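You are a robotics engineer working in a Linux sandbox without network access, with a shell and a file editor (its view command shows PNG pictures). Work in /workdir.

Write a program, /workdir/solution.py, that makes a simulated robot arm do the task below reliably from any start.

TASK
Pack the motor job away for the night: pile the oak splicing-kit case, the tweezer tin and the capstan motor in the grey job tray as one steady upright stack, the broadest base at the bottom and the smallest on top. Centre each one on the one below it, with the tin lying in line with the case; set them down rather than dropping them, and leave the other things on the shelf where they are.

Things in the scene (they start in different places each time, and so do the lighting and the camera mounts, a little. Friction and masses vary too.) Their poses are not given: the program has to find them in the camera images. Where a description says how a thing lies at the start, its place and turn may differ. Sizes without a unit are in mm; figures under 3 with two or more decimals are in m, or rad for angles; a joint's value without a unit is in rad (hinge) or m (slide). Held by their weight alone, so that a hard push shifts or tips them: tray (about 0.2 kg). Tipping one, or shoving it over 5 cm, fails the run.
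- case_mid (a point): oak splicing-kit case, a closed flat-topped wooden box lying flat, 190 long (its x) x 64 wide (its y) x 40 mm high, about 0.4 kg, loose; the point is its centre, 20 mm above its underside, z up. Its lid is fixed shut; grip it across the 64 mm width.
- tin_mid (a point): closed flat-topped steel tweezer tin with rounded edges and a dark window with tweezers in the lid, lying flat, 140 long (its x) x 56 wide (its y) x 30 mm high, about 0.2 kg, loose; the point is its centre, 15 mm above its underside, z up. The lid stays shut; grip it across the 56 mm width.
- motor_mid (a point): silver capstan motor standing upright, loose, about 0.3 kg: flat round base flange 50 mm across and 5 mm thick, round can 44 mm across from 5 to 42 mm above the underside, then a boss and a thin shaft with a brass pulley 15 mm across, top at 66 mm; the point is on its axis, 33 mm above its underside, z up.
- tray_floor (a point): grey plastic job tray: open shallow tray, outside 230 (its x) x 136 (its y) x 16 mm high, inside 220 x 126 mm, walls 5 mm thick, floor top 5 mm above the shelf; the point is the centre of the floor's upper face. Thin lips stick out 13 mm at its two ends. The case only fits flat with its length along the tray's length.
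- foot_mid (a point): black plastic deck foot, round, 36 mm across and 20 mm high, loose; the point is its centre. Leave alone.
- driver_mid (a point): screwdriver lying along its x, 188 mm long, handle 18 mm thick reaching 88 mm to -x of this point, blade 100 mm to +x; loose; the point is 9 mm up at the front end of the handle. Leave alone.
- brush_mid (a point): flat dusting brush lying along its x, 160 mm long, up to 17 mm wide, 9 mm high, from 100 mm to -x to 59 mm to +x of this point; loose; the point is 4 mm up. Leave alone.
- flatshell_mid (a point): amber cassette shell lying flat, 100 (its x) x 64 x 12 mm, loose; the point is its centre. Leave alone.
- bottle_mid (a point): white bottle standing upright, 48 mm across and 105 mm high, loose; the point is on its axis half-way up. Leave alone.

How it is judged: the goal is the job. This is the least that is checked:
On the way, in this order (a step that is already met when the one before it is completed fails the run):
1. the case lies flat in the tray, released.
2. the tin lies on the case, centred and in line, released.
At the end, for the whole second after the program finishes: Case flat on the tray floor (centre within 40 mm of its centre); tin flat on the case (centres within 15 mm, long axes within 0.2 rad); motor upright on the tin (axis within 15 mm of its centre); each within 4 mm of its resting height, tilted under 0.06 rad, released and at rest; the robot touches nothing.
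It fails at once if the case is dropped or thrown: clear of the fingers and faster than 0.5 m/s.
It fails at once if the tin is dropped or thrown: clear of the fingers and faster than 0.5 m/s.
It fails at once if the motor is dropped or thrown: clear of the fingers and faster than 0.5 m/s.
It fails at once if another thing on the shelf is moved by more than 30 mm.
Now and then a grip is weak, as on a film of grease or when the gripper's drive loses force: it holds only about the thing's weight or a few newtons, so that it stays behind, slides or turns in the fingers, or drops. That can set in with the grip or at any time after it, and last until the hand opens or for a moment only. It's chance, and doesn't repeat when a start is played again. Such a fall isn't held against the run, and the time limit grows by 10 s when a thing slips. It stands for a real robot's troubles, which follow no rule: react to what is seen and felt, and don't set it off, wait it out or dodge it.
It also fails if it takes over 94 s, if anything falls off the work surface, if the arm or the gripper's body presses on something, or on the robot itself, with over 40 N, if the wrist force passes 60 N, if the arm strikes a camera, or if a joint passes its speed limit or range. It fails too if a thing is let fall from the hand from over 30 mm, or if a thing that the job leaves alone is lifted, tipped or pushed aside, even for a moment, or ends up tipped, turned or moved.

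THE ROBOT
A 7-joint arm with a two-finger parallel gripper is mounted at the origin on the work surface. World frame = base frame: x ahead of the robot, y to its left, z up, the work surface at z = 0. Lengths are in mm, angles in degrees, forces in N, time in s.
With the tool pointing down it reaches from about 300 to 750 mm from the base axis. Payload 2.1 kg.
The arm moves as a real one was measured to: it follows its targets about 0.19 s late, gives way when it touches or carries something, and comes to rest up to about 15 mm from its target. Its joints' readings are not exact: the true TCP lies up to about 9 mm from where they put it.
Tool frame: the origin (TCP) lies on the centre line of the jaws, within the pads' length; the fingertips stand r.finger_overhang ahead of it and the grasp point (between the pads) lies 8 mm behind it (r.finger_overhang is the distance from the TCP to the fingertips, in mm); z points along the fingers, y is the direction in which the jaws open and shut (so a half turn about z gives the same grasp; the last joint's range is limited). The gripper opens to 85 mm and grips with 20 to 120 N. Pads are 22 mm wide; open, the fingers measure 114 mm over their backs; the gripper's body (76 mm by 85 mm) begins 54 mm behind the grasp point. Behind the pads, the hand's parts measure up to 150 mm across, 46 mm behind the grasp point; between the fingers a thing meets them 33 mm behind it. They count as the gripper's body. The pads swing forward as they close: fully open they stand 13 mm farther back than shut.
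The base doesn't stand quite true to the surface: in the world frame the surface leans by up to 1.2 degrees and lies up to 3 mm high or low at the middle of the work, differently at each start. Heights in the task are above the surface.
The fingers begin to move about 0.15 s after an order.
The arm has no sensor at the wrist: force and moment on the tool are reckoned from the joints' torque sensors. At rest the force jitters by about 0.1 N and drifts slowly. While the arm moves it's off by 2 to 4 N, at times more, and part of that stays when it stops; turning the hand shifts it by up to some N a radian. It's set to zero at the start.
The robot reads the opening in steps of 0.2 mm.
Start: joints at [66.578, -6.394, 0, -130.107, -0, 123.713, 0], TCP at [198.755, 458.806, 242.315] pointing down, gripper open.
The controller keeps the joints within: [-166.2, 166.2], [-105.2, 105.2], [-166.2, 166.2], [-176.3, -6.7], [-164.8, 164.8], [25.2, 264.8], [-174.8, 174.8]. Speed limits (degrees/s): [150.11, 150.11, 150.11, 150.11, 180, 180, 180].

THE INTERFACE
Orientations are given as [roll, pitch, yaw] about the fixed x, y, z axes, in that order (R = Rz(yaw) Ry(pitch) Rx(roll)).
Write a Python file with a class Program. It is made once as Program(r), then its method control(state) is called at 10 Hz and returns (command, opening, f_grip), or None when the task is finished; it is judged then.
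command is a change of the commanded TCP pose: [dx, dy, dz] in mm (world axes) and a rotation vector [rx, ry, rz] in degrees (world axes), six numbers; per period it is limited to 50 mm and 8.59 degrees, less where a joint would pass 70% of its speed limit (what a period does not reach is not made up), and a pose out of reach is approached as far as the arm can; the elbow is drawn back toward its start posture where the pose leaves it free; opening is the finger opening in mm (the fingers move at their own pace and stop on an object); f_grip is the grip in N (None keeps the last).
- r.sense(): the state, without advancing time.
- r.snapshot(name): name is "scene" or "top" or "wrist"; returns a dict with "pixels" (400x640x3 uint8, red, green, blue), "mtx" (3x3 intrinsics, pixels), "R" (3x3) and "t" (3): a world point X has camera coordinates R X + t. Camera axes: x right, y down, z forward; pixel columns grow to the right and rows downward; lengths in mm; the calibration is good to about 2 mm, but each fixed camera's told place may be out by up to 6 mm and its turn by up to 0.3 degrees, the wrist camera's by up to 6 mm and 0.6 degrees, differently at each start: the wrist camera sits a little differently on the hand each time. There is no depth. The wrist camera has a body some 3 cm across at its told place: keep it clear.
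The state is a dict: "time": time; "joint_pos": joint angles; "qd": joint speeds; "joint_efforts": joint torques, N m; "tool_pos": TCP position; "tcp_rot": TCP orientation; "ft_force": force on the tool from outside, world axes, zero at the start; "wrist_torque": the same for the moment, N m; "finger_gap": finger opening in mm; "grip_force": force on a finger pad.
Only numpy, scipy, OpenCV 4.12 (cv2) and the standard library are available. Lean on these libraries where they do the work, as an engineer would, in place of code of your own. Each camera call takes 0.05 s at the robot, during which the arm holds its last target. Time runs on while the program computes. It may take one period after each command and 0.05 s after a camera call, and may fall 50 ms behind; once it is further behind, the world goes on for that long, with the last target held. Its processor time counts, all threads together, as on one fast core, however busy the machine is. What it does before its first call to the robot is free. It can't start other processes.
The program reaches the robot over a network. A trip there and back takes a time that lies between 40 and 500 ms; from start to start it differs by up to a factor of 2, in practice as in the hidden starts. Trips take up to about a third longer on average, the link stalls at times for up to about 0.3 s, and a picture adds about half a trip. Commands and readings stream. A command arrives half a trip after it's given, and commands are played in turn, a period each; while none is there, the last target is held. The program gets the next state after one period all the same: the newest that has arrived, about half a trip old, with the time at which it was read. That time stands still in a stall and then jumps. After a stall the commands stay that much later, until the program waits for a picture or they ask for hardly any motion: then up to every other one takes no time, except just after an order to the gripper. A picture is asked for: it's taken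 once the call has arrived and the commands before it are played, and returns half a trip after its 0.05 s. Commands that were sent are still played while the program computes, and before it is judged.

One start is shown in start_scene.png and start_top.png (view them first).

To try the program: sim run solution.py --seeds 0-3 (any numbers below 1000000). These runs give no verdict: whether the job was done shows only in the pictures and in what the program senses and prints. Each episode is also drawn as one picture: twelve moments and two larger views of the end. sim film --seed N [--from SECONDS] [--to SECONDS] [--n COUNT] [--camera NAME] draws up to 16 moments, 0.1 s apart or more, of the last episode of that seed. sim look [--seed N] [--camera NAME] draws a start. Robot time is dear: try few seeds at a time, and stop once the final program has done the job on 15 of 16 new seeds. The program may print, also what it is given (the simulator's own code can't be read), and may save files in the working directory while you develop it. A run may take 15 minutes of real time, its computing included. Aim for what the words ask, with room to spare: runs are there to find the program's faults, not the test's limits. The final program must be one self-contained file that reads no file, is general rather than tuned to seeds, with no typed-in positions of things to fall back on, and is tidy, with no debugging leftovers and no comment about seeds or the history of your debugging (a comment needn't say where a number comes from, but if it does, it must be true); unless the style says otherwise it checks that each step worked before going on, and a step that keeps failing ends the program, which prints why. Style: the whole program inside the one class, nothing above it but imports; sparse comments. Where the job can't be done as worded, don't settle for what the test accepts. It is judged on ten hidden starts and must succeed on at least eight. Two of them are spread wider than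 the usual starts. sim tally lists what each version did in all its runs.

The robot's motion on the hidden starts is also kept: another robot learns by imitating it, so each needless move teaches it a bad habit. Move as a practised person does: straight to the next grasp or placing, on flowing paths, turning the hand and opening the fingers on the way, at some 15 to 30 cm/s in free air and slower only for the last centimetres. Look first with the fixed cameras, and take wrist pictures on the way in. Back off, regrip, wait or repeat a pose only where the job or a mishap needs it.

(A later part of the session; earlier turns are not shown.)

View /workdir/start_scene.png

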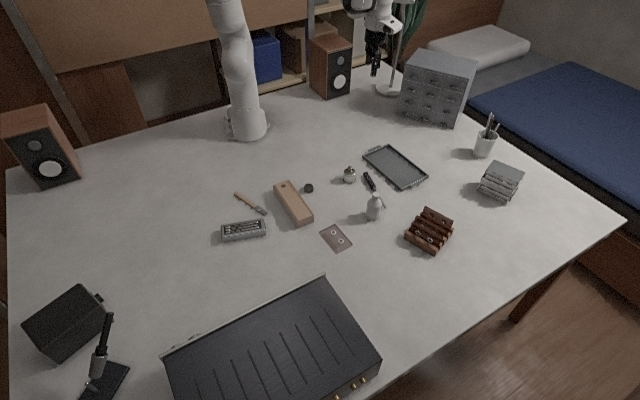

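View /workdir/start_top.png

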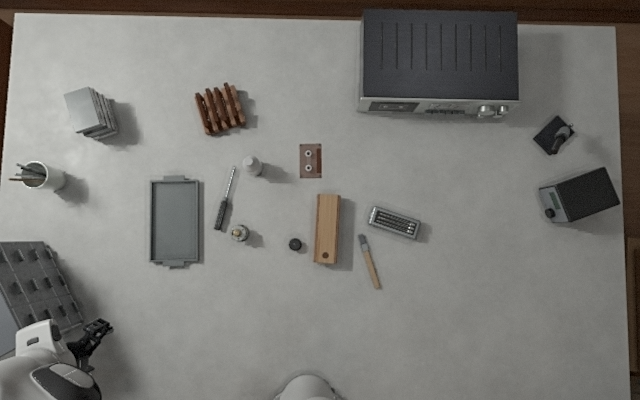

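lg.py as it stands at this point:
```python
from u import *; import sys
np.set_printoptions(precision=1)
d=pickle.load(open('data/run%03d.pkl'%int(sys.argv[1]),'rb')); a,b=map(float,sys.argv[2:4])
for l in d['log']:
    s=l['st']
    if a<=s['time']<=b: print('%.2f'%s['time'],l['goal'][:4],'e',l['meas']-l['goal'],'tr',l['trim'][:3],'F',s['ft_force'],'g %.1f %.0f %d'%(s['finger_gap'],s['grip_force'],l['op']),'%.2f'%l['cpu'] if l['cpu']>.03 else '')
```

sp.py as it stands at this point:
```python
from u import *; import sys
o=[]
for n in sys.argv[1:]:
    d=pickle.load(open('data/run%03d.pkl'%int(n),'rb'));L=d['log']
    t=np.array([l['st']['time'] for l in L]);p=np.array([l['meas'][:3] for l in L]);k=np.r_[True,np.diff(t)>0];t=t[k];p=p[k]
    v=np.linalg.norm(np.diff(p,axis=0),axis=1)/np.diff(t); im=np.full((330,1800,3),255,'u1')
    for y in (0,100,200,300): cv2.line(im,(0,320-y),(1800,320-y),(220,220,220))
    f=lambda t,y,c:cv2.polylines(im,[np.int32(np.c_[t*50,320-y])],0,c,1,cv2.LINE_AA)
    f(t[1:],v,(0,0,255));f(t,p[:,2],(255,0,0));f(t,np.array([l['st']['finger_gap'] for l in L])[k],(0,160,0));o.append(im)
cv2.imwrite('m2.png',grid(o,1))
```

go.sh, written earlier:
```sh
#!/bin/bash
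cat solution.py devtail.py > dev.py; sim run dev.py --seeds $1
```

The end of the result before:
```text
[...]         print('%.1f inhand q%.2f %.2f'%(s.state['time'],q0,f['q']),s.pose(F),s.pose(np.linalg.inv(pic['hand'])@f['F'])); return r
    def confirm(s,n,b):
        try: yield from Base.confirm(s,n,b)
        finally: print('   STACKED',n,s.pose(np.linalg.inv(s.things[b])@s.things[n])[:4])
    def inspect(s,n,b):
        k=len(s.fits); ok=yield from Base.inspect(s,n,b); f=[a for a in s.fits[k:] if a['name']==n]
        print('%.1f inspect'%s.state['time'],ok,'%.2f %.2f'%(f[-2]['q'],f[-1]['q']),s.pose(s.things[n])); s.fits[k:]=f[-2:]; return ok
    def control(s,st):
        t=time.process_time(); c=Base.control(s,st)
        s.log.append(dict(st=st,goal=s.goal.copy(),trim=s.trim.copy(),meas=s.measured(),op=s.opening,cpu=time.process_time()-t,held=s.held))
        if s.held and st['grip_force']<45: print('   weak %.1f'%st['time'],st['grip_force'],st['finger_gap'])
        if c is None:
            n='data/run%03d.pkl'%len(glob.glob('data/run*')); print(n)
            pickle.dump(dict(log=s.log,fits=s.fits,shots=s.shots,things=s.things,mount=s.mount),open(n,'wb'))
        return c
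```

```bash
cd /workdir && sed -n 288,642p solution.py
```

```bash
cd /workdir && awk 'length>120{print NR": "length}' solution.py; ./go.sh 103-106
```

```text
        return True

    # ---- planning

    def seat(self, base):
        return self.TRAY_FLOOR if base == "tray" else self.SIZE[base][2]

    def covers(self, name, spot):
        local = self.apply(np.linalg.inv(self.things[name]), [*spot, self.things[name][2, 3]])
        return np.all(np.abs(local[:2]) < np.array(self.SIZE[name][:2]) / 2)

    def rests_on(self, name, base):
        return self.covers(base, self.things[name][:2, 3]) and self.things[name][2, 3] > self.things[base][2, 3] + 20

    def ground(self, spot, name):
        """The height at which a thing let go over a spot would come to lie."""
        below = self.STACK[:self.STACK.index(name)]
        return max([self.things[base][2, 3] + self.seat(base) for base in below if self.covers(base, spot)], default=0)

    def set_down(self, name, base, yaw, in_hand):
        """The hand's pose, with about the given yaw, that rests the thing on the middle of its base."""
        x, y, z, along = self.pose(self.things[base])[:4]
        if name not in self.DRUMS:
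            yaw = along + 180 * round((yaw - along) / 180)
        return self.pose(self.frame([x, y, z + self.seat(base), yaw]) @ np.linalg.inv(in_hand), yaw)

    def choose_set_down(self, name, base, yaw, in_hand):
        options = []
        for turn in range(-180, 181, 20 if name in self.DRUMS else 180):
            pose = self.set_down(name, base, yaw + turn, in_hand)
            cost = self.crowding(self.frame(pose), self.GRASP[name][0] + 20, (name, base, "tray")) + self.turn_cost(pose, yaw)
            options.append((cost, pose[3]))
        return min(options)

    def choose_grasp(self, name, base):
        """The hand's frame in the thing's frame, the opening and the yaw that keep clear of the neighbours."""
        width, tips = self.GRASP[name]
        now, is_round = self.planned()[3], name in self.DRUMS
        own = self.pose(self.things[name], now)[3]
        styles = sorted((abs(shift) / 8 + lift / 3 + (22 - play) / 5, shift, lift, min(85, width + play))
                        for shift in ([0] if is_round else range(-30, 31, 10))
                        for lift in ((0,) if is_round else (0, 3, 6)) for play in (22, 14))
        turns = now - own + np.arange(-180, 181, 15) if is_round else np.array([-180, 0, 180])
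        best = (np.inf,)
        for turn in sorted(turns, key=lambda turn: abs(own + turn - now)):
            turned = self.things[name] @ self.frame([0, 0, 0, turn])
            effort = self.turn_cost(self.pose(turned, own + turn), now)
            if not is_round:
                effort += self.choose_set_down(name, base, own + turn, self.frame([0, 0, -tips]))[0]
            for cost, shift, lift, opening in styles:
                if effort + cost < best[0]:
                    hand = self.frame([shift, 0, tips + lift + self.tip(width)])
                    cost += effort + self.crowding(turned @ hand, opening, (name,))
                    best = min(best, (cost, turned, (hand, opening), own + turn), key=lambda option: option[0])
        self.things[name] = best[1]
        return (*best[2], best[3])

    @staticmethod
    def turn_cost(pose, yaw):
        last_joint = abs(np.degrees(np.arctan2(pose[1], pose[0])) - pose[3])
        return abs(pose[3] - yaw) / 40 + max(0, last_joint - 100) / 30 + 100 * (last_joint > 158)

    def hand_points(self, gap):
        """Points on the outside of the fingers, the linkage, the body and the camera."""
        tip, half = -self.tip(gap), gap / 2
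        rows = [(11, half, tip), (11, half + 8, tip), (8, half + 14.5, tip + 6), (14, half + 18, tip + 36),
                (18, 75, 50), (38, 43, 62)]
        return np.array([(a * x, b * y, z) for x, y, z in rows for a in (-1, 0, 1) for b in (-1, 1)]
                        + [(-90, y, 112) for y in (-45, -20, 5)])

    def solids(self, points, ignore):
        """For each solid in the scene: the points' level distance from it, and the height of its top."""
        for name, frame in self.things.items():
            if name not in ignore:
                local = self.apply(np.linalg.inv(frame), points)[..., :2]
                length, width, height = self.SIZE[name]
                for radius, _, top in self.DRUMS.get(name, ()):
                    yield np.linalg.norm(local, axis=-1) - radius, frame[2, 3] + top + 10 * (name == "bottle") + 3
                if name not in self.DRUMS:
                    over = np.abs(local) - (length / 2 + 13 * (name == "tray"), width / 2)
                    yield np.linalg.norm(np.maximum(over, 0), axis=-1), frame[2, 3] + height

    def crowding(self, hand, gap, ignore):
        points = self.apply(hand, self.hand_points(gap))
        room = [np.maximum(apart, 1.5 * (points[:, 2] - top)).min() for apart, top in self.solids(points, ignore)]
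        return (np.maximum(0, 10 - np.array(room)) ** 2).sum() / 8

    def headroom(self, start, level):
        """The least height of the hand at even steps along a level move."""
        body = self.hand_points(self.GRASP[self.held][0] if self.held else 85)
        if self.held:
            body = np.vstack([body, self.apply(self.in_hand, self.underside(self.held))])
        points = np.array([self.apply(self.frame(start + level * s), body) for s in np.linspace(0, 1, 50)])
        floor = np.full(points.shape[:2], 20.0)
        for apart, top in self.solids(points, (self.held,)):
            floor = np.maximum(floor, np.where(apart < 25, top, 0))
        return start[2] + (floor + 22 - points[..., 2]).max(1)

    def travel(self, target):
        """Queue one arc to the target: lift, climb over what is in the way and come down, all overlapping."""
        start = self.planned()
        level = (target - start) * [1, 1, 0, 1, 1, 1]
        length = max(np.hypot(*level[:2]), np.abs(level[3:]).max() * self.CRUISE / self.TURN)
        need = self.headroom(start, level)
        peak = max(start[2], target[2], need.max() if length > 10 else 0)
        lift = np.clip(need[:5].max(), start[2], peak) - start[2]
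        climb, fall = peak - start[2] - lift, target[2] - peak
        across, lifting = self.periods(length), self.periods(1.3 * lift)
        falling = max(self.periods(1.5 * fall), 2 * across // 3)

        def progress(steps, delay=0):
            return np.interp(np.arange(1, 120) - delay, np.arange(len(steps) + 1), np.r_[0, steps.cumsum()])

        def clears(lead, climbing, fall_from=120):
            s = progress(self.profile(across), lead)
            z = (self.goal[2] + progress(self.queue[:, 2]) + lift * progress(self.profile(lifting))
                 + climb * progress(self.profile(climbing)) + fall * progress(self.profile(falling), fall_from))
            moving = (s * length > 4) & ((1 - s) * length > 4)
            return (z >= np.interp(s, np.linspace(0, 1, len(need)), need) - 8)[moving].all()

        steepest = self.periods(1.5 * climb)
        timings = ((lead, climbing) for lead in range(16) for climbing in [*range(lead + across - 4, steepest, -2), steepest])
        lead, climbing = next((timing for timing in timings if clears(*timing)), (max(lifting, steepest), steepest))
        end = lead + across
        fall_from = next((t for t in range(max(0, end - falling), end) if clears(lead, climbing, t)), end)
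        self.stroke(level, across, lead)
        for rise, periods, delay in ((lift, lifting, 0), (climb, climbing, 0), (fall, falling, fall_from)):
            if abs(rise) > 0.01:
                self.stroke([0, 0, rise, 0, 0, 0], periods, delay)

    def underside(self, name):
        length, width, _ = self.SIZE[name]
        return [(x * length, y * width, 0) for x in np.linspace(-0.5, 0.5, 7) for y in (-0.5, 0.5)]

    # ---- motion

    def measured(self, near=None):
        roll, pitch, yaw = self.state["tcp_rot"]
        near = self.goal[3] if near is None else near
        return np.array([*self.state["tool_pos"], near + (yaw - near + 180) % 360 - 180, pitch, roll % 360 - 180])

    def planned(self):
        return self.goal + self.queue.sum(0)

    def periods(self, distance):
        flat_out = abs(distance) / self.CRUISE
        return max(2, int(np.ceil(flat_out + 5 if flat_out > 5 else np.sqrt(20 * flat_out))))

    @staticmethod
    def profile(periods):
        t = np.arange(periods) + 0.5
        speed = np.sin(np.pi / 2 * np.minimum(1, np.minimum(t, periods - t) / min(5, periods / 2))) ** 2
        return speed / speed.sum()

    def queue_up(self, moves, delay=0):
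        self.queue = np.pad(self.queue, ((0, max(0, delay + len(moves) - len(self.queue))), (0, 0)))
        self.queue[delay:delay + len(moves)] += moves

    def stroke(self, change, periods, delay=0):
        """Add a smooth move on top of those already under way."""
        self.queue_up(np.outer(self.profile(periods), change), delay)

    def run_until(self, periods_left):
        while len(self.queue) > periods_left:
            self.check_grip()
            yield

    @staticmethod
    def wait_for(condition, periods):
        for _ in range(periods):
            yield
            if condition():
                return

    def command(self):
        """The next step along the queue, with a PI trim against the arm's friction and sag."""
        if self.fresh:
            error = np.array([0.15, 0.25, 0.35, 0.25, 0]) @ self.recent - self.measured()
            pace = np.abs(self.recent[-1] - self.recent[0]) / 4 / [8, 8, 8, 1.5, 1.5, 1.5]
            limit = np.array([15, 15, 15, 2.5, 2.5, 2.5])
            error = np.clip(error, -limit, limit) / (1 + pace ** 2 + 0.1 * pace.max() ** 2)
            self.bias = np.clip(self.bias + self.trimming * 0.15 * error, -limit, limit)
            self.trim += self.trimming * 0.7 * (self.bias + 0.6 * error - self.trim)
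        self.goal = self.goal + self.queue[:1].sum(0)
        self.queue = self.queue[1:]
        self.recent = self.recent[1:] + [self.goal]
        last, self.sent = self.sent, self.goal + self.trim
        turn = Rotation.from_matrix(self.frame(self.sent)[:3, :3] @ self.frame(last)[:3, :3].T)
        return np.r_[self.sent[:3] - last[:3], turn.as_rotvec(degrees=True)]

    # ---- geometry

    @staticmethod
    def frame(pose):
        frame = np.eye(4)
        frame[:3, :3] = Rotation.from_euler("ZYX", [*pose[3:], 0, 0, 0][:3], degrees=True).as_matrix()
        frame[:3, 3] = pose[:3]
        return frame

    @staticmethod
    def pose(frame, near=0.0):
        yaw, pitch, roll = Rotation.from_matrix(frame[:3, :3]).as_euler("ZYX", degrees=True)
        return np.array([*frame[:3, 3], near + (yaw - near + 180) % 360 - 180, pitch, roll])

    @staticmethod
    def offset(pose, ahead, up):
        yaw = np.radians(pose[3])
        return np.array(pose, float) + [ahead * np.cos(yaw), ahead * np.sin(yaw), up, 0, 0, 0]

    @staticmethod
    def apply(frame, points):
        return np.asarray(points, float) @ frame[:3, :3].T + frame[:3, 3]

    def tip(self, gap):
        """How far the fingertips reach beyond the TCP at an opening."""
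        return self.r.finger_overhang - 13 * (gap / 85) ** 2.4

    def project(self, pic, points):
        pixels = self.apply(pic["view"], points) @ pic["mtx"].T
        return pixels[..., :2] / pixels[..., 2:]

    # ---- seeing

    def look(self, camera):
        shot = self.r.snapshot(camera)
        self.recent = self.recent[1:] + [self.goal]
        view = np.eye(4)
        view[:3, :3], view[:3, 3] = shot["R"], shot["t"]
        rgb = shot["pixels"].astype(np.float32)
        grey = cv2.transform(rgb, np.full((1, 3), 1 / 3)) + 25
        red, green, blue = cv2.split(rgb)
        pic = {"rgb": rgb, "tones": cv2.merge([np.log(grey), (red - blue) / grey]), "yellow": (green - blue) / grey,
               "mtx": np.asarray(shot["mtx"]), "view": view,
               "hidden": np.pad(np.zeros_like(grey[8:, 8:], np.uint8), 4, constant_values=1)}
        if camera == "wrist":
            if self.told is None:
                self.calibrate(pic)
            pic["hand"] = np.linalg.inv(view) @ self.told
            pic["view"] = view @ pic["hand"] @ self.mount @ np.linalg.inv(pic["hand"])
            self.hide_fingers(pic)
        pic["eye"] = np.linalg.inv(pic["view"])[:3, 3]
        return pic

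    def calibrate(self, pic):
        """Find how the wrist camera sits from where it sees the open pads; the arm must be still."""
        hand = self.frame(self.measured())
        self.told = pic["view"] @ hand
        z, edges = 3 - self.tip(85), []
        for side in (-1, 1):
            face, seam, back = side * 42.5, side * 45, side * 50.1
            edges += [self.polyline([(-9.5, back, z + 10), (-9.5, back, z), (-9.5, face, z)], 0.8, -side),
                      self.polyline([(-9.5, seam, z + 34.4), (-9.5, seam, z)], 2, -side),
                      self.polyline([(-9.5, back, z + 34.4), (-9.5, seam, z + 34.4)], 0.8, -side),
                      self.polyline([(-7.5, face, z), (8.5, face, z)], 1.2, -side)]
        edges.append(self.polyline([(11, 42.5, z + 4), (11, 42.5, z + 25)], 2, -1))
        seen, quality = self.fit(pic, np.vstack(edges), hand, np.array([8, 8, 8, 0.8, 0, 0]))
        if quality > 0.4:
            self.mount = np.linalg.inv(hand) @ seen

    def hide(self, pic, frame, points):
        hull = cv2.convexHull(np.int32(self.project(pic, self.apply(frame, points))))
        cv2.fillConvexPoly(pic["hidden"], hull, 1)
        cv2.polylines(pic["hidden"], [hull], True, 1, 8)

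    def hide_thing(self, pic, name, frame):
        below = np.array(self.underside(name))
        self.hide(pic, frame, np.vstack([below, below + (0, 0, self.SIZE[name][2])]))

    def hide_fingers(self, pic):
        half = self.state["finger_gap"] / 2
        tip = 2 - self.tip(2 * half)
        finger = [(11, half, tip), (11, half + 8, tip), (8, half + 14, tip + 5), (11, half, tip + 36), (11, half + 15, tip + 36)]
        links = [(14, half + 3, tip + 33), (14, half + 38, tip + 44), (19, 75, 72), (19, 8, 73), (19, half - 4, tip + 46)]
        for part in (finger, links):
            for side in (-1, 1):
                self.hide(pic, pic["hand"], [(a * x, side * y, z) for x, y, z in part for a in (-1, 1)])

    def sight(self, pic, name, spread):
        """Update a thing's place and yaw from a wrist picture; false if it is not to be seen there."""
        before = self.things[name]
        frame, quality = self.refine(pic, name, before, spread)
        if quality < self.SEEN[name]:
            return False
        self.things[name] = before @ self.frame(self.pose(np.linalg.inv(before) @ frame)[:4])
        if name in self.seen_from_afar:  # the others share most of the top camera's error
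            self.seen_from_afar.remove(name)
            for other in self.seen_from_afar:
                self.things[other][:2, 3] += (frame - before)[:2, 3]
        return True

    def sight_tray(self, pic):
        """Place the tray from what shows of it beside the load; lengthwise only if an end is in view."""
        self.hide_thing(pic, self.held, pic["hand"] @ self.in_hand)
        ends = self.apply(self.things["tray"], np.outer([-0.5, 0.5], [self.SIZE["tray"][0], 0, 0]))
        end_shows = self.project(pic, ends)[:, 1].min() > 20
        if not self.sight(pic, "tray", (15 * end_shows, 20, 7, 3)):
            print("The tray is unclear in the wrist picture; going by the top camera.")

    def survey(self):
        top, scene = self.look("top"), self.look("scene")
        self.look("wrist")
        cues = self.cues(top)
        for name in self.SIZE:
            self.locate(name, top, scene, cues)
            self.blank(name, top, cues)

    def find_again(self, name):
        top, scene = self.look("top"), self.look("scene")
        cues = self.cues(top)
        cues["free"] *= np.hypot(self.map_x - self.things[name][0, 3], self.map_y - self.things[name][1, 3]) < 300
        for other in self.SIZE:
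            if other not in (name, "tray") and not (other in self.STACK and self.ground(self.things[other][:2, 3], name)):
                self.blank(other, top, cues)
        self.locate(name, top, scene, cues)

    def locate(self, name, top, scene, cues):
        area = cues["free"] > 0
        if name in self.STACK:
            area &= np.hypot(self.map_x, self.map_y) < 790
        if name == "bottle":
            area &= cv2.blur(cues["pale"], (9, 9)) > 0.5
        options = []
        for score, x, y, yaw in self.match(cues, name, area, {"bottle": 30, "motor": 4}.get(name, 2)):
            frame = self.lifted(top, name, x, y, yaw, self.ground((x, y), name) if name in self.things else 0)
            if name in ("bottle", "motor"):
                frame, quality = self.refine(top, name, frame, (10, 10), 1)
                score = score / 3 + quality + (self.refine(scene, name, frame, (15, 15), 1)[1] if quality > 0.12 else 0)
            options.append((score, frame))
        score, frame = max(options, key=lambda option: option[0], default=(0, np.eye(4)))
        if name in self.STACK and score < 0.2:
            raise self.Mishap(f"the {name} is not to be seen")
        self.things[name] = self.refine(top, name, frame, (10, 10, 0, 8))[0] if name in self.STACK[:3] else frame

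    def blank(self, name, pic, cues):
        """Wipe a thing that has been found from the maps."""
        length, width, height = self.SIZE[name]
        corners = [(x * (length / 2 + 4), y * (width / 2 + 4), z) for x in (-1, 1) for y in (-1, 1) for z in (0, height)]
        rays = self.apply(self.things[name], corners) - pic["eye"]
        spots = pic["eye"] + rays * (self.MAP_Z - pic["eye"][2]) / rays[:, 2:]
        hull = cv2.convexHull(np.int32(np.round(((self.MAP_Y, self.MAP_X) - spots[:, 1::-1]) / self.CELL)))
        for cue in cues.values():
            cv2.fillConvexPoly(cue, hull, 0)

    def lifted(self, pic, name, x, y, yaw, z):
        """The frame of a thing standing at height z whose top face appears at x, y in the map."""
        face = {"motor": 52, "bottle": 62}.get(name, self.SIZE[name][2])
        ray = np.array([x, y, self.MAP_Z]) - pic["eye"]
        return self.frame([*(pic["eye"] + ray * (z + face - pic["eye"][2]) / ray[2])[:2], z, yaw])

    def cues(self, pic):
        """Maps of the surface, seen from above, of the traits that tell the things apart."""
        def ramp(value, zero, one):
            return np.clip((value - zero) / (one - zero), 0, 1)

        plane = [[0, -self.CELL, self.MAP_X], [-self.CELL, 0, self.MAP_Y], [0, 0, self.MAP_Z], [0, 0, 1]]
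```

```text
44: 121
141: 122
235: 133
236: 123
318: 126
409: 126
559: 129
560: 122
599: 122
624: 121
656: 124
seed 103: ran (31.12 s, 0.25 s of it while the program computed)
  peaks (forces smoothed over 0.04 s; joint_speed as a share of its limit): {'wrist_N': 10.38, 'joint_speed': 0.3}
  printed:
    3.6 see case q0.53 [614.3 -25.2  -3.8 -59.7] d [17.2 -6.6 -3.8  0.2  0.   0. ]
    7.6 inhand q0.57 0.57 [ -1.4  -0.  -22.3   0.   -0.3   0. ] [ -1.4   0.1 -21.2   0.4  -1.6  -0. ]
    7.6 see tray q0.42 [359.2 266.2  -2.7   4.1] d [ 8.  10.3 -2.7  1.5  0.   0. ]
    10.7 see case q0.47 [362.5 266.9  -1.4   4.5] d [ 1.7 -0.8 -1.2  0.3  0.   0. ]
       STACKED case [3.3 0.5 3.8 0.4]
    12.7 see tin q0.46 [ 418.3 -137.5   -6.1   13.1] d [-11.   -8.3  -6.1   0.2   0.    0. ]
    16.7 inhand q0.49 0.49 [ -1.6   0.  -19.9   0.    0.1   0. ] [ -2.1   0.1 -18.1   0.1   0.1   0. ]
    19.5 see tin q0.46 [365.1 267.1  42.5   4.4] d [ 1.3 -1.1  2.2 -0.1  0.   0. ]
       STACKED tin [ 2.6 -0.  43.9 -0.1]
    22.0 see motor q0.30 [ 379.3 -290.6   -5.     4.5] d [-3.7 -1.5 -5.   0.   0.   0. ]
    26.6 inhand q0.36 0.36 [  0.2  -0.  -31.6   0.   -0.    0. ] [  0.1   0.5 -32.9   0.    1.   -0. ]
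    29.6 see motor q0.28 [370.5 268.   67.7   4.4] d [ 3.8  0.1 -1.3  0.   0.   0. ]
       STACKED motor [ 5.4  0.4 25.3  0. ]
    Stack complete.
    data/run018.pkl
seed 104: ran (28.37 s, 0.22 s of it while the program computed)
  peaks (forces smoothed over 0.04 s; joint_speed as a share of its limit): {'wrist_N': 12.94, 'joint_speed': 0.41}
  printed:
    4.5 see case q0.49 [ 391.2 -352.9   -4.3   79.3] d [-12.9  -1.7  -4.3  -0.    0.    0. ]
    9.1 inhand q0.51 0.51 [  2.6   0.  -20.2   0.    0.3   0. ] [  2.6   0.1 -18.4   0.3   0.9   0. ]
    9.1 see tray q0.40 [522.5 246.8   0.9  -2.7] d [10.  13.4  0.9  0.6  0.   0. ]
    12.2 see case q0.44 [531.6 246.4   3.1  -2.5] d [ 5.1 -0.3 -2.8  0.3  0.   0. ]
       STACKED case [9.1 0.  2.2 0.3]
    13.7 see tin q0.48 [562.2 -75.1  -5.   33.9] d [-5.9 -7.1 -5.   1.1  0.   0. ]
    17.3 inhand q0.53 0.53 [ -1.4   0.  -20.7   0.    0.1   0. ] [ -1.2  -0.1 -16.6   0.1   0.4   0. ]
    19.9 see tin q0.49 [533.8 247.2  46.4  -2.4] d [ 1.1 -0.6 -0.6  0.2  0.   0. ]
       STACKED tin [ 2.2  0.8 43.3  0.1]
    20.8 see motor q0.30 [569.6 417.3   2.2  -2.5] d [8.2 5.  2.2 0.  0.  0. ]
    24.0 inhand q0.31 0.31 [ -2.1  -0.  -28.3   0.    0.    0. ] [ -4.3  -0.3 -27.7   0.    0.    0. ]
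    26.9 see motor q0.28 [533.8 245.5  76.   -2.4] d [ 2.  -0.6  0.   0.   0.   0. ]
       STACKED motor [ 0.  -1.7 29.6 -0.1]
    Stack complete.
    data/run017.pkl
seed 105: ran (30.58 s, 0.24 s of it while the program computed)
  peaks (forces smoothed over 0.04 s; joint_speed as a share of its limit): {'wrist_N': 10.92, 'joint_speed': 0.26}
  printed:
    2.3 see case q0.54 [496.2 452.1  -1.2  17.2] d [ -1.2 -13.7  -1.2   0.    0.    0. ]
    8.1 inhand q0.54 0.54 [ -2.   -0.  -24.    0.   -0.1   0. ] [ -2.    0.2 -20.9   0.7  -0.9  -0. ]
    8.1 see tray q0.46 [ 491.8 -441.     3.8    0.5] d [-9.3 -4.8  3.8  0.5  0.   0. ]
    11.0 see case q0.48 [ 490.9 -441.1    6.4    1.3] d [-1.5 -2.6 -2.7  0.1  0.   0. ]
       STACKED case [-0.9 -0.1  2.3  0.8]
    12.7 see tin q0.51 [504.1 -56.5  -1.7  50.6] d [ 7.6  0.4 -1.7  0.8  0.   0. ]
    16.9 inhand q0.52 0.52 [  0.3   0.  -21.4   0.   -0.    0. ] [  0.1   0.  -16.8   0.2   0.7  -0. ]
    19.5 see tin q0.50 [ 491.9 -442.8   47.8    1.3] d [-0.8 -0.7 -1.1  0.3  0.   0. ]
       STACKED tin [ 1.  -1.7 41.4 -0. ]
    21.9 see motor q0.34 [555.1  95.5   1.    1.3] d [ 0.5 -2.2  1.   0.   0.   0. ]
    26.4 inhand q0.37 0.37 [ -2.    0.  -34.4   0.    0.2   0. ] [ -2.    0.4 -35.3   0.    0.7  -0. ]
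    29.1 see motor q0.32 [ 494.4 -443.1   78.2    1.2] d [-0.1 -1.5  1.3  0.   0.   0. ]
       STACKED motor [ 2.4 -0.4 30.4 -0. ]
    Stack complete.
    data/run019.pkl
seed 106: ran (33.72 s, 0.37 s of it while the program computed)
  peaks (forces smoothed over 0.04 s; joint_speed as a share of its limit): {'wrist_N': 11.19, 'joint_speed': 0.34}
  printed:
    5.0 see case q0.51 [ 536.  -447.9   -7.8  -60.1] d [ 6.  -7.6 -7.8 -0.5  0.   0. ]
    The case: it slipped out of the fingers.
    9.0 inspect True 0.44 0.47 [ 561.5 -424.5   -7.5  -57.2    0.     0. ]
    9.8 see case q0.49 [ 561.5 -424.2   -7.6  -57.2] d [-0.3  0.1 -0.1  0.1  0.   0. ]
    13.9 inhand q0.54 0.54 [ -1.4  -0.  -25.4   0.    0.1   0. ] [ -1.4   0.5 -23.5  -0.2  -0.2  -0. ]
    13.9 see tray q0.40 [541.3  27.5   0.9   0.3] d [ 1.9 10.6  0.9  0.1  0.   0. ]
    17.1 see case q0.45 [542.9  24.7   1.8   0.2] d [ 2.2 -2.8 -1.3 -0.4  0.   0. ]
       STACKED case [ 1.6 -2.8  3.7 -0. ]
    18.4 see tin q0.47 [ 568.5 -244.6   -3.7  -34.2] d [ 6.8 -6.7 -3.7  0.7  0.   0. ]
    21.8 inhand q0.49 0.49 [ -1.7  -0.  -22.2   0.    0.    0. ] [ -1.8   0.  -20.2   0.   -0.3   0. ]
    24.3 see tin q0.46 [541.7  23.7  43.1   0.7] d [ 1.8 -2.  -1.6  0.1  0.   0. ]
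       STACKED tin [-1.2 -1.  41.3  0.5]
    25.9 see motor q0.31 [483.6 349.3  -6.1   0.2] d [10.9  9.6 -6.1  0.   0.   0. ]
    29.6 inhand q0.37 0.37 [ -1.8  -0.  -34.6   0.    0.1   0. ] [ -4.7   0.5 -28.4   0.   -0.7  -0. ]
    32.3 see motor q0.31 [542.7  22.3  70.    0.2] d [ 0.8 -1.  -2.1  0.   0.   0. ]
       STACKED motor [ 1.  -1.4 26.8 -0.5]
    Stack complete.
    data/run020.pkl
seed 103 drawn, picture: /workdir/pics/film_46_103.png
seed 104 drawn, picture: /workdir/pics/film_46_104.png
seed 105 drawn, picture: /workdir/pics/film_46_105.png
seed 106 drawn, picture: /workdir/pics/film_46_106.png
4 run
```

View /workdir/pics/film_46_106.png

View /workdir/pics/film_46_103.png

```bash
cd /workdir && python3 lg.py 20 5 9.5; cat show.py; python3 sp.py 17 18 19 20
```

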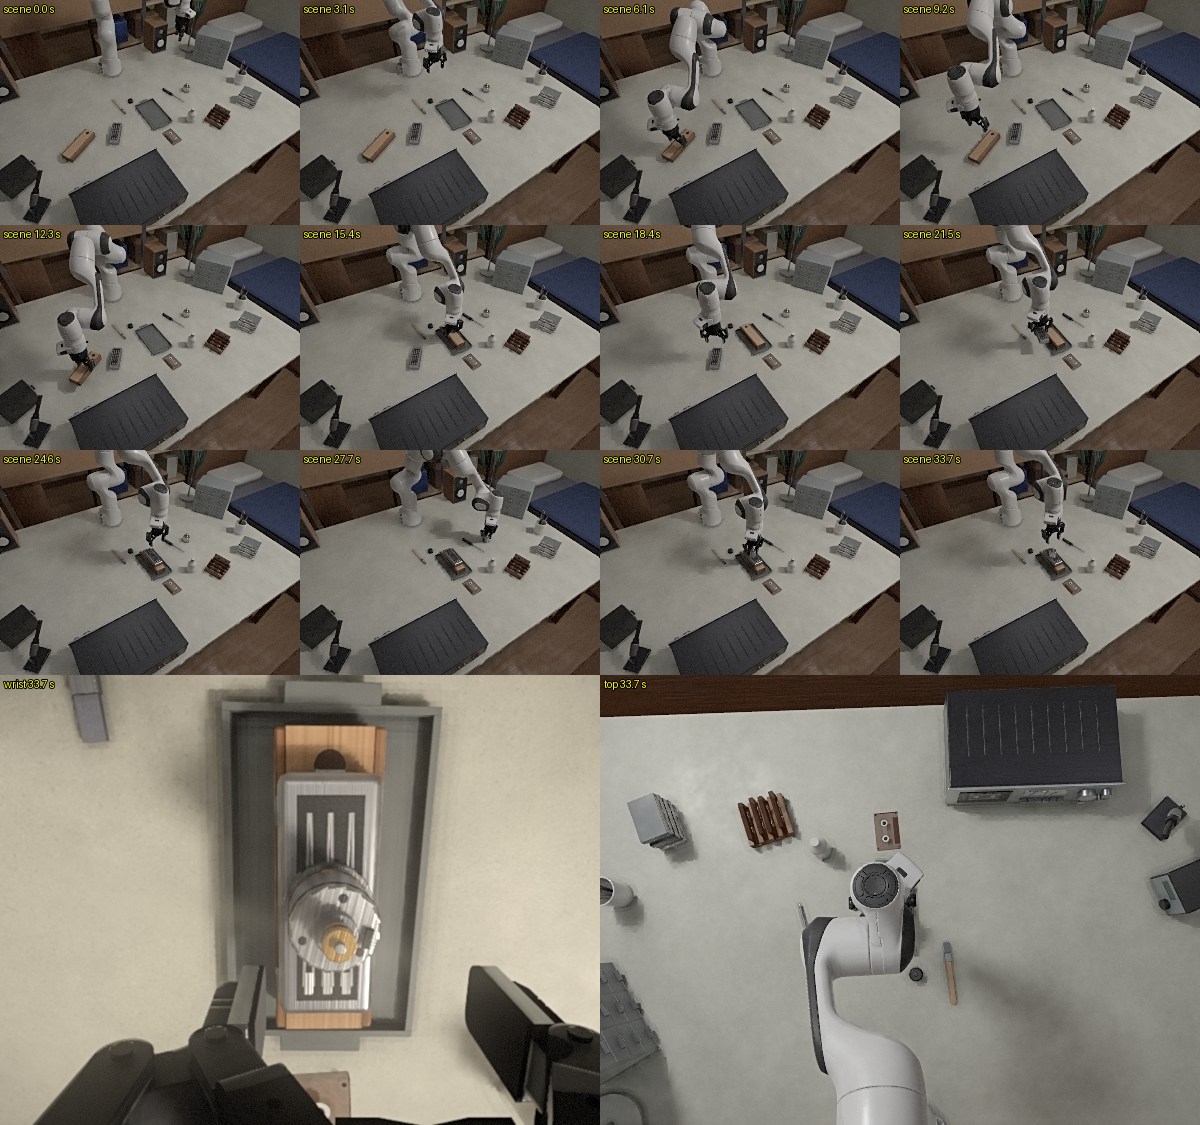

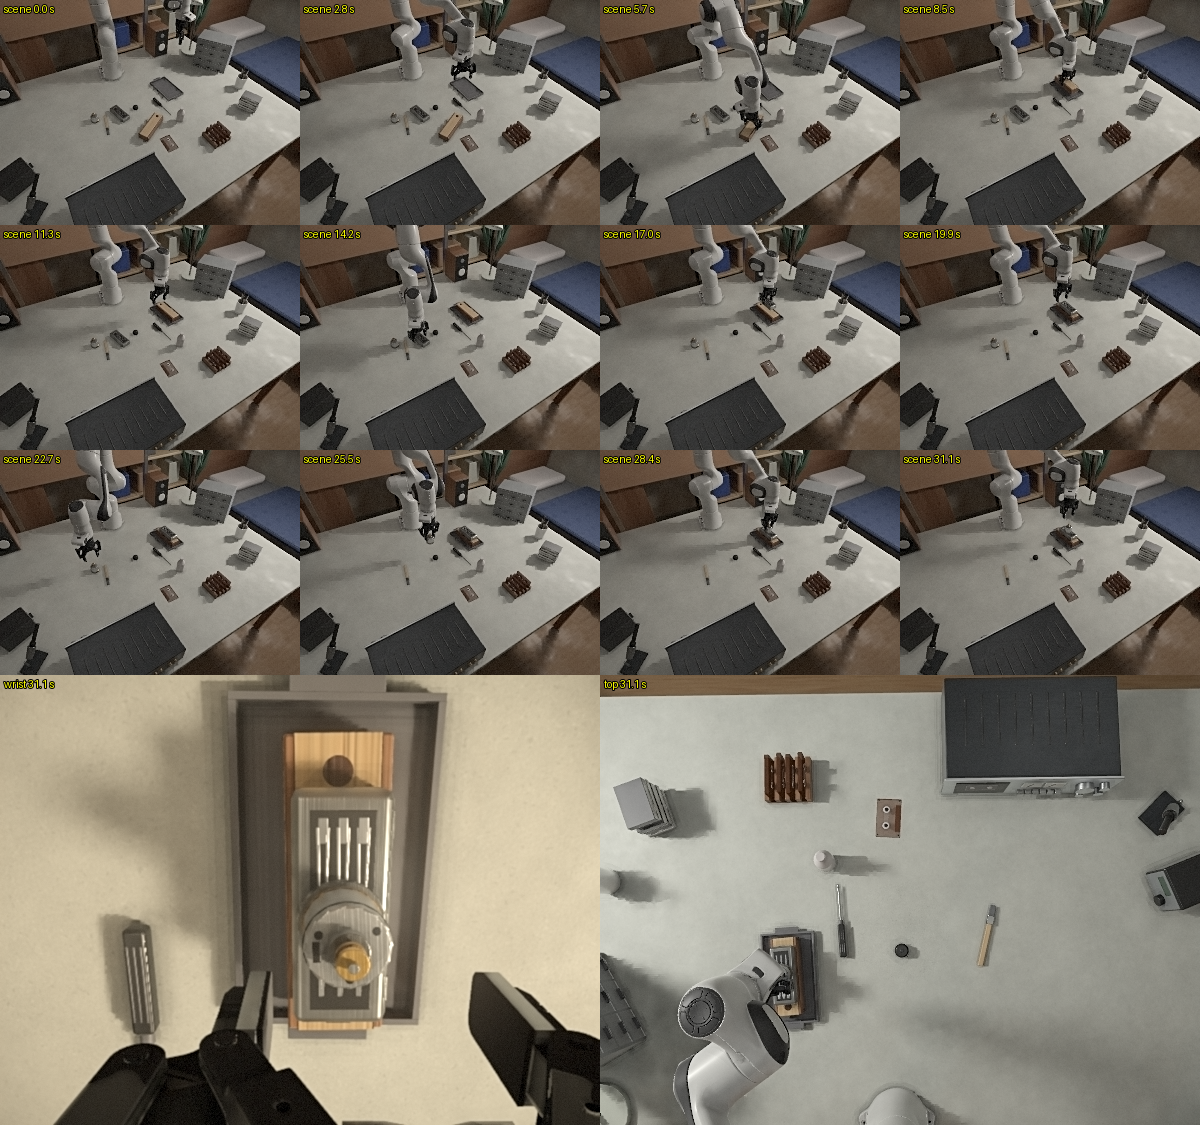

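```text
5.29 [ 535.7 -439.9   93.1  -59.9] e [ 6.5 -2.8 15.3 -1.1 -0.  -0.8] tr [11.5 -7.2 -5. ] F [-0.2 -3.5  0.5] g 85.1 0 85 
5.39 [ 536.  -446.7   80.5  -60.1] e [ 7.8  3.1 21.3 -1.2  0.2 -0.8] tr [ 8.7 -3.8 -2.9] F [ 1.5 -2.9  1.5] g 85.1 0 85 
5.49 [ 536.  -447.9   68.1  -60.1] e [ 8.7  4.  27.6 -1.4  0.6 -0.7] tr [ 6.8 -3.2 -2.3] F [ 1.7 -4.   0.7] g 85.1 0 85 
5.59 [ 536.  -447.9   56.9  -60.1] e [ 7.4  4.4 31.8 -1.6  1.  -0.5] tr [ 6.3 -4.3 -2.9] F [ 1.2 -3.   0.7] g 85.1 0 85 
5.69 [ 536.  -447.9   47.3  -60.1] e [ 6.8  2.5 33.6 -1.8  1.1 -0.1] tr [ 5.9 -5.2 -3.5] F [ 1.9 -2.   2.1] g 85.1 0 85 
5.79 [ 536.  -447.9   38.   -60.1] e [ 5.8  0.3 32.8 -1.8  0.9  0.2] tr [ 5.5 -5.6 -3.9] F [ 1.8 -3.1  1.6] g 85.1 0 85 
5.89 [ 536.  -447.9   28.9  -60.1] e [ 4.6 -1.2 30.1 -1.7  0.8  0.3] tr [ 5.5 -5.5 -3.8] F [ 1.7 -3.7  1. ] g 85.1 0 85 
5.99 [ 536.  -447.9   21.5  -60.1] e [ 3.6 -1.9 25.6 -1.5  0.6  0.2] tr [ 5.4 -5.1 -3.4] F [ 1.4 -3.4  1.2] g 85.1 0 85 
6.09 [ 536.  -447.9   16.8  -60.1] e [ 3.3 -1.8 19.6 -1.1  0.5  0.1] tr [ 5.2 -4.8 -2.8] F [ 2.9 -4.   0.5] g 85.1 0 85 
6.19 [ 536.  -447.9   14.9  -60.1] e [ 3.3 -1.3 12.1 -0.8  0.5 -0. ] tr [ 4.8 -4.8 -2.1] F [ 2.4 -2.3  0.9] g 85.1 0 85 
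6.29 [ 536.  -447.9   14.7  -60.1] e [ 3.2 -0.7  4.7 -0.5  0.4 -0.1] tr [ 4.3 -4.9 -1.2] F [ 1.6 -3.1  0.4] g 85.1 0 85 
6.39 [ 536.  -447.9   14.7  -60.1] e [ 3.2 -0.5 -0.5 -0.3  0.4 -0.1] tr [ 3.8 -5.  -0.1] F [ 2.3 -2.9  0.9] g 85.1 0 50 
6.49 [ 536.  -447.9   14.7  -60.1] e [ 3.1 -0.8 -2.7 -0.1  0.4 -0. ] tr [ 3.3 -4.8  0.6] F [ 1.6 -3.2  0.8] g 85.1 0 50 
6.59 [ 536.  -447.9   14.7  -60.1] e [ 3.  -1.7 -3.1 -0.   0.3  0. ] tr [ 2.9 -4.2  0.9] F [ 1.4 -3.3  0.1] g 84.5 0 50 
6.69 [ 536.  -447.9   14.7  -60.1] e [ 2.8 -2.6 -3.3  0.1  0.2  0.1] tr [ 2.6 -3.4  1.3] F [ 1.1 -3.1  0.6] g 71.6 0 50 
6.79 [ 536.  -447.9   15.8  -60.1] e [ 3.7 -3.3 -3.1  0.2  0.   0.2] tr [ 1.7 -2.5  1. ] F [ 2.4 -2.5 -1.8] g 62.9 71 50 
6.89 [ 536.  -447.9   24.5  -60.1] e [  3.   -2.5 -12.7   0.2   0.1   0.1] tr [ 1.4 -2.3  1.6] F [ 1.8 -4.2 -1.8] g 62.9 71 50 
6.99 [ 536.  -447.3   40.4  -60. ] e [  3.1  -3.1 -28.7   0.1   0.1   0.1] tr [ 1.  -2.   2.2] F [ 1.6 -3.8  2. ] g 62.9 72 50 
7.09 [ 535.7 -442.2   56.9  -59.3] e [  3.4  -8.1 -45.   -0.7   0.1   0. ] tr [ 0.7 -1.7  2.8] F [ 1.7 -3.8 -2.1] g 62.9 72 50 
7.19 [ 534.9 -430.    69.1  -57.7] e [  4.3 -20.6 -56.2  -2.4   0.   -0.1] tr [ 0.3 -1.3  3.8] F [ 0.7 -3.  -4.1] g 62.9 71 50 
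7.29 [ 533.7 -410.6   77.4  -55. ] e [  7.  -40.8 -58.4  -4.9  -0.4  -0.1] tr [-0.6 -0.5  4.3] F [ 0.5 -3.  -4.9] g 62.9 64 50 
7.39 [ 532.1 -386.7   81.1  -51.7] e [ 11.  -63.4 -49.4  -7.6  -0.9   0.1] tr [-2.4  0.1  4.9] F [ 1.6 -3.5 -5.2] g 62.7 60 50 
7.49 [ 530.6 -362.2   81.5  -48.4] e [ 14.3 -80.3 -34.1 -10.   -1.1   0.3] tr [-4.3  0.1  6.1] F [ 2.2 -3.8 -4.1] g 61.3 66 50 
7.59 [ 529.7 -347.5   81.5  -46.4] e [ 15.5 -80.9 -19.1 -10.3  -1.2   0.4] tr [-5.4  0.1  6.9] F [ 2.1 -5.1  1.3] g 50.3 0 85 
7.69 [ 529.3 -341.4   81.5  -45.5] e [ 15.6 -64.8  -6.6  -8.4  -0.8   0.7] tr [-6.6  0.2  6.1] F [ 2.3 -3.8  1.6] g 50.1 0 85 
7.79 [ 529.3 -341.4   81.5  -45.5] e [ 12.7 -38.1   0.5  -5.5   0.    0.6] tr [-7.8  0.2  4.6] F [ 2.3 -3.9  1. ] g 50.5 0 85 
7.89 [ 529.3 -341.4   81.5  -45.5] e [  8.6 -15.2   3.3  -3.2   0.8   0.4] tr [-8.4 -0.2  3.1] F [ 2.  -1.1  1. ] g 64.2 0 85 
7.99 [ 529.4 -342.1   81.9  -45.7] e [ 4.3 -1.3  2.9 -1.7  1.   0.3] tr [-8.  -1.4  2.1] F [ 1.4 -3.4  1.1] g 78.0 0 85 
8.09 [ 530.1 -348.    85.2  -46.5] e [-0.5  8.6 -2.1 -0.3  0.9  0.1] tr [-6.4 -2.4  2.3] F [ 1.8 -3.3  0.4] g 84.9 0 85 
8.19 [ 531.7 -361.3   92.8  -48.4] e [ -4.6  21.8 -12.2   2.    0.7   0. ] tr [-4.6 -2.6  3.6] F [ 2.2 -2.7  0.8] g 85.1 0 85 
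8.29 [ 533.9 -379.7  104.3  -51.1] e [ -7.8  38.9 -25.1   4.7   0.4   0. ] tr [-3.3 -2.8  5.1] F [ 3.2 -1.8  0.2] g 85.1 0 85 
8.39 [ 536.2 -398.2  117.3  -53.8] e [-10.2  53.4 -36.4   7.1   0.1   0.1] tr [-2.3 -2.9  5.8] F [ 2.  -0.8 -0.6] g 85.1 0 85 
8.49 [ 537.8 -411.4  128.7  -55.7] e [ -9.8  55.8 -41.1   8.2  -0.7   0.2] tr [-2.2 -2.8  5.8] F [ 1.6 -1.7 -0.6] g 85.1 0 85 
8.59 [ 538.5 -417.3  136.4  -56.5] e [ -9.4  45.4 -35.9   7.2  -1.2   0.1] tr [-1.7 -2.6  5.2] F [ 1.8 -2.5 -0.2] g 85.1 0 85 
8.69 [ 538.6 -418.1  139.6  -56.6] e [ -9.2  27.5 -22.5   5.   -1.4  -0. ] tr [-0.5 -2.5  4.2] F [ 1.  -2.7  0.1] g 85.1 0 85 
8.79 [ 538.6 -418.1  140.   -56.6] e [-9.  11.4 -7.4  3.  -1.4 -0.1] tr [ 1.3 -2.   2.6] F [ 2.2 -4.2  1.1] g 85.1 0 85 
8.89 [ 538.6 -418.1  140.   -56.6] e [-8.1  1.5  2.9  1.8 -1.2 -0.2] tr [ 3.  -0.9  0. ] F [ 2.8 -3.7  0.8] g 85.1 0 85 
8.99 [ 539.9 -418.1  139.8  -56.7] e [-7.8 -2.3  7.   1.3 -1.  -0.3] tr [ 3.8 -0.3 -1.7] F [ 1.4 -3.2  0.4] g 85.1 0 85 0.64
9.35 [ 547.9 -417.9  136.4  -56.9] e [-10.7  -2.2   0.7   0.8  -0.2  -0.5] tr [ 2.1 -0.   2.3] F [ 2.  -2.9  1.4] g 85.1 0 85 
9.45 [ 555.8 -417.8  126.4  -57.2] e [-18.1  -2.6  10.1   1.   -0.2  -0.5] tr [1.6 0.4 4.1] F [ 1.7 -3.6  1.6] g 85.1 0 85 
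from u import *; from solution import Program; import types,sys
def load(n):
    d=pickle.load(open('data/run%03d.pkl'%n,'rb')); return d
def mk(d,f,cur=[None]):
    P=mk.P; n,p,st=d['shots'][f['i']]; cur[0]=p; P.r.snapshot=lambda n:p; P.state=st; pic=P.look('top')
    pic['view']=f['view'];pic['eye']=np.linalg.inv(f['view'])[:3,3];pic['hidden']=np.unpackbits(f['hidden']).reshape(400,640);pic['hand']=f['hand']; return pic
mk.P=P=Program(types.SimpleNamespace(finger_overhang=11,sense=lambda:G(0)['st']))
if __name__=='__main__':
  o=[]
  for n in sys.argv[1:]:
   d=load(int(n))
   for f in d['fits']:
    pic=mk(d,f); e=P.outline(f['name'],P.apply(np.linalg.inv(f['frame']),pic['eye']))
    im=draw(P,pic,e,f['F']); cv2.drawContours(im,cv2.findContours(pic['hidden'],0,1)[0],-1,(255,200,0),1)
    cv2.putText(im,'%s t%.1f %s q%.2f'%(n,f['t'],f['name'],f['q']),(5,20),0,.6,(0,255,0)); o.append(im)
  cv2.imwrite('m.png',grid(o,3))
```

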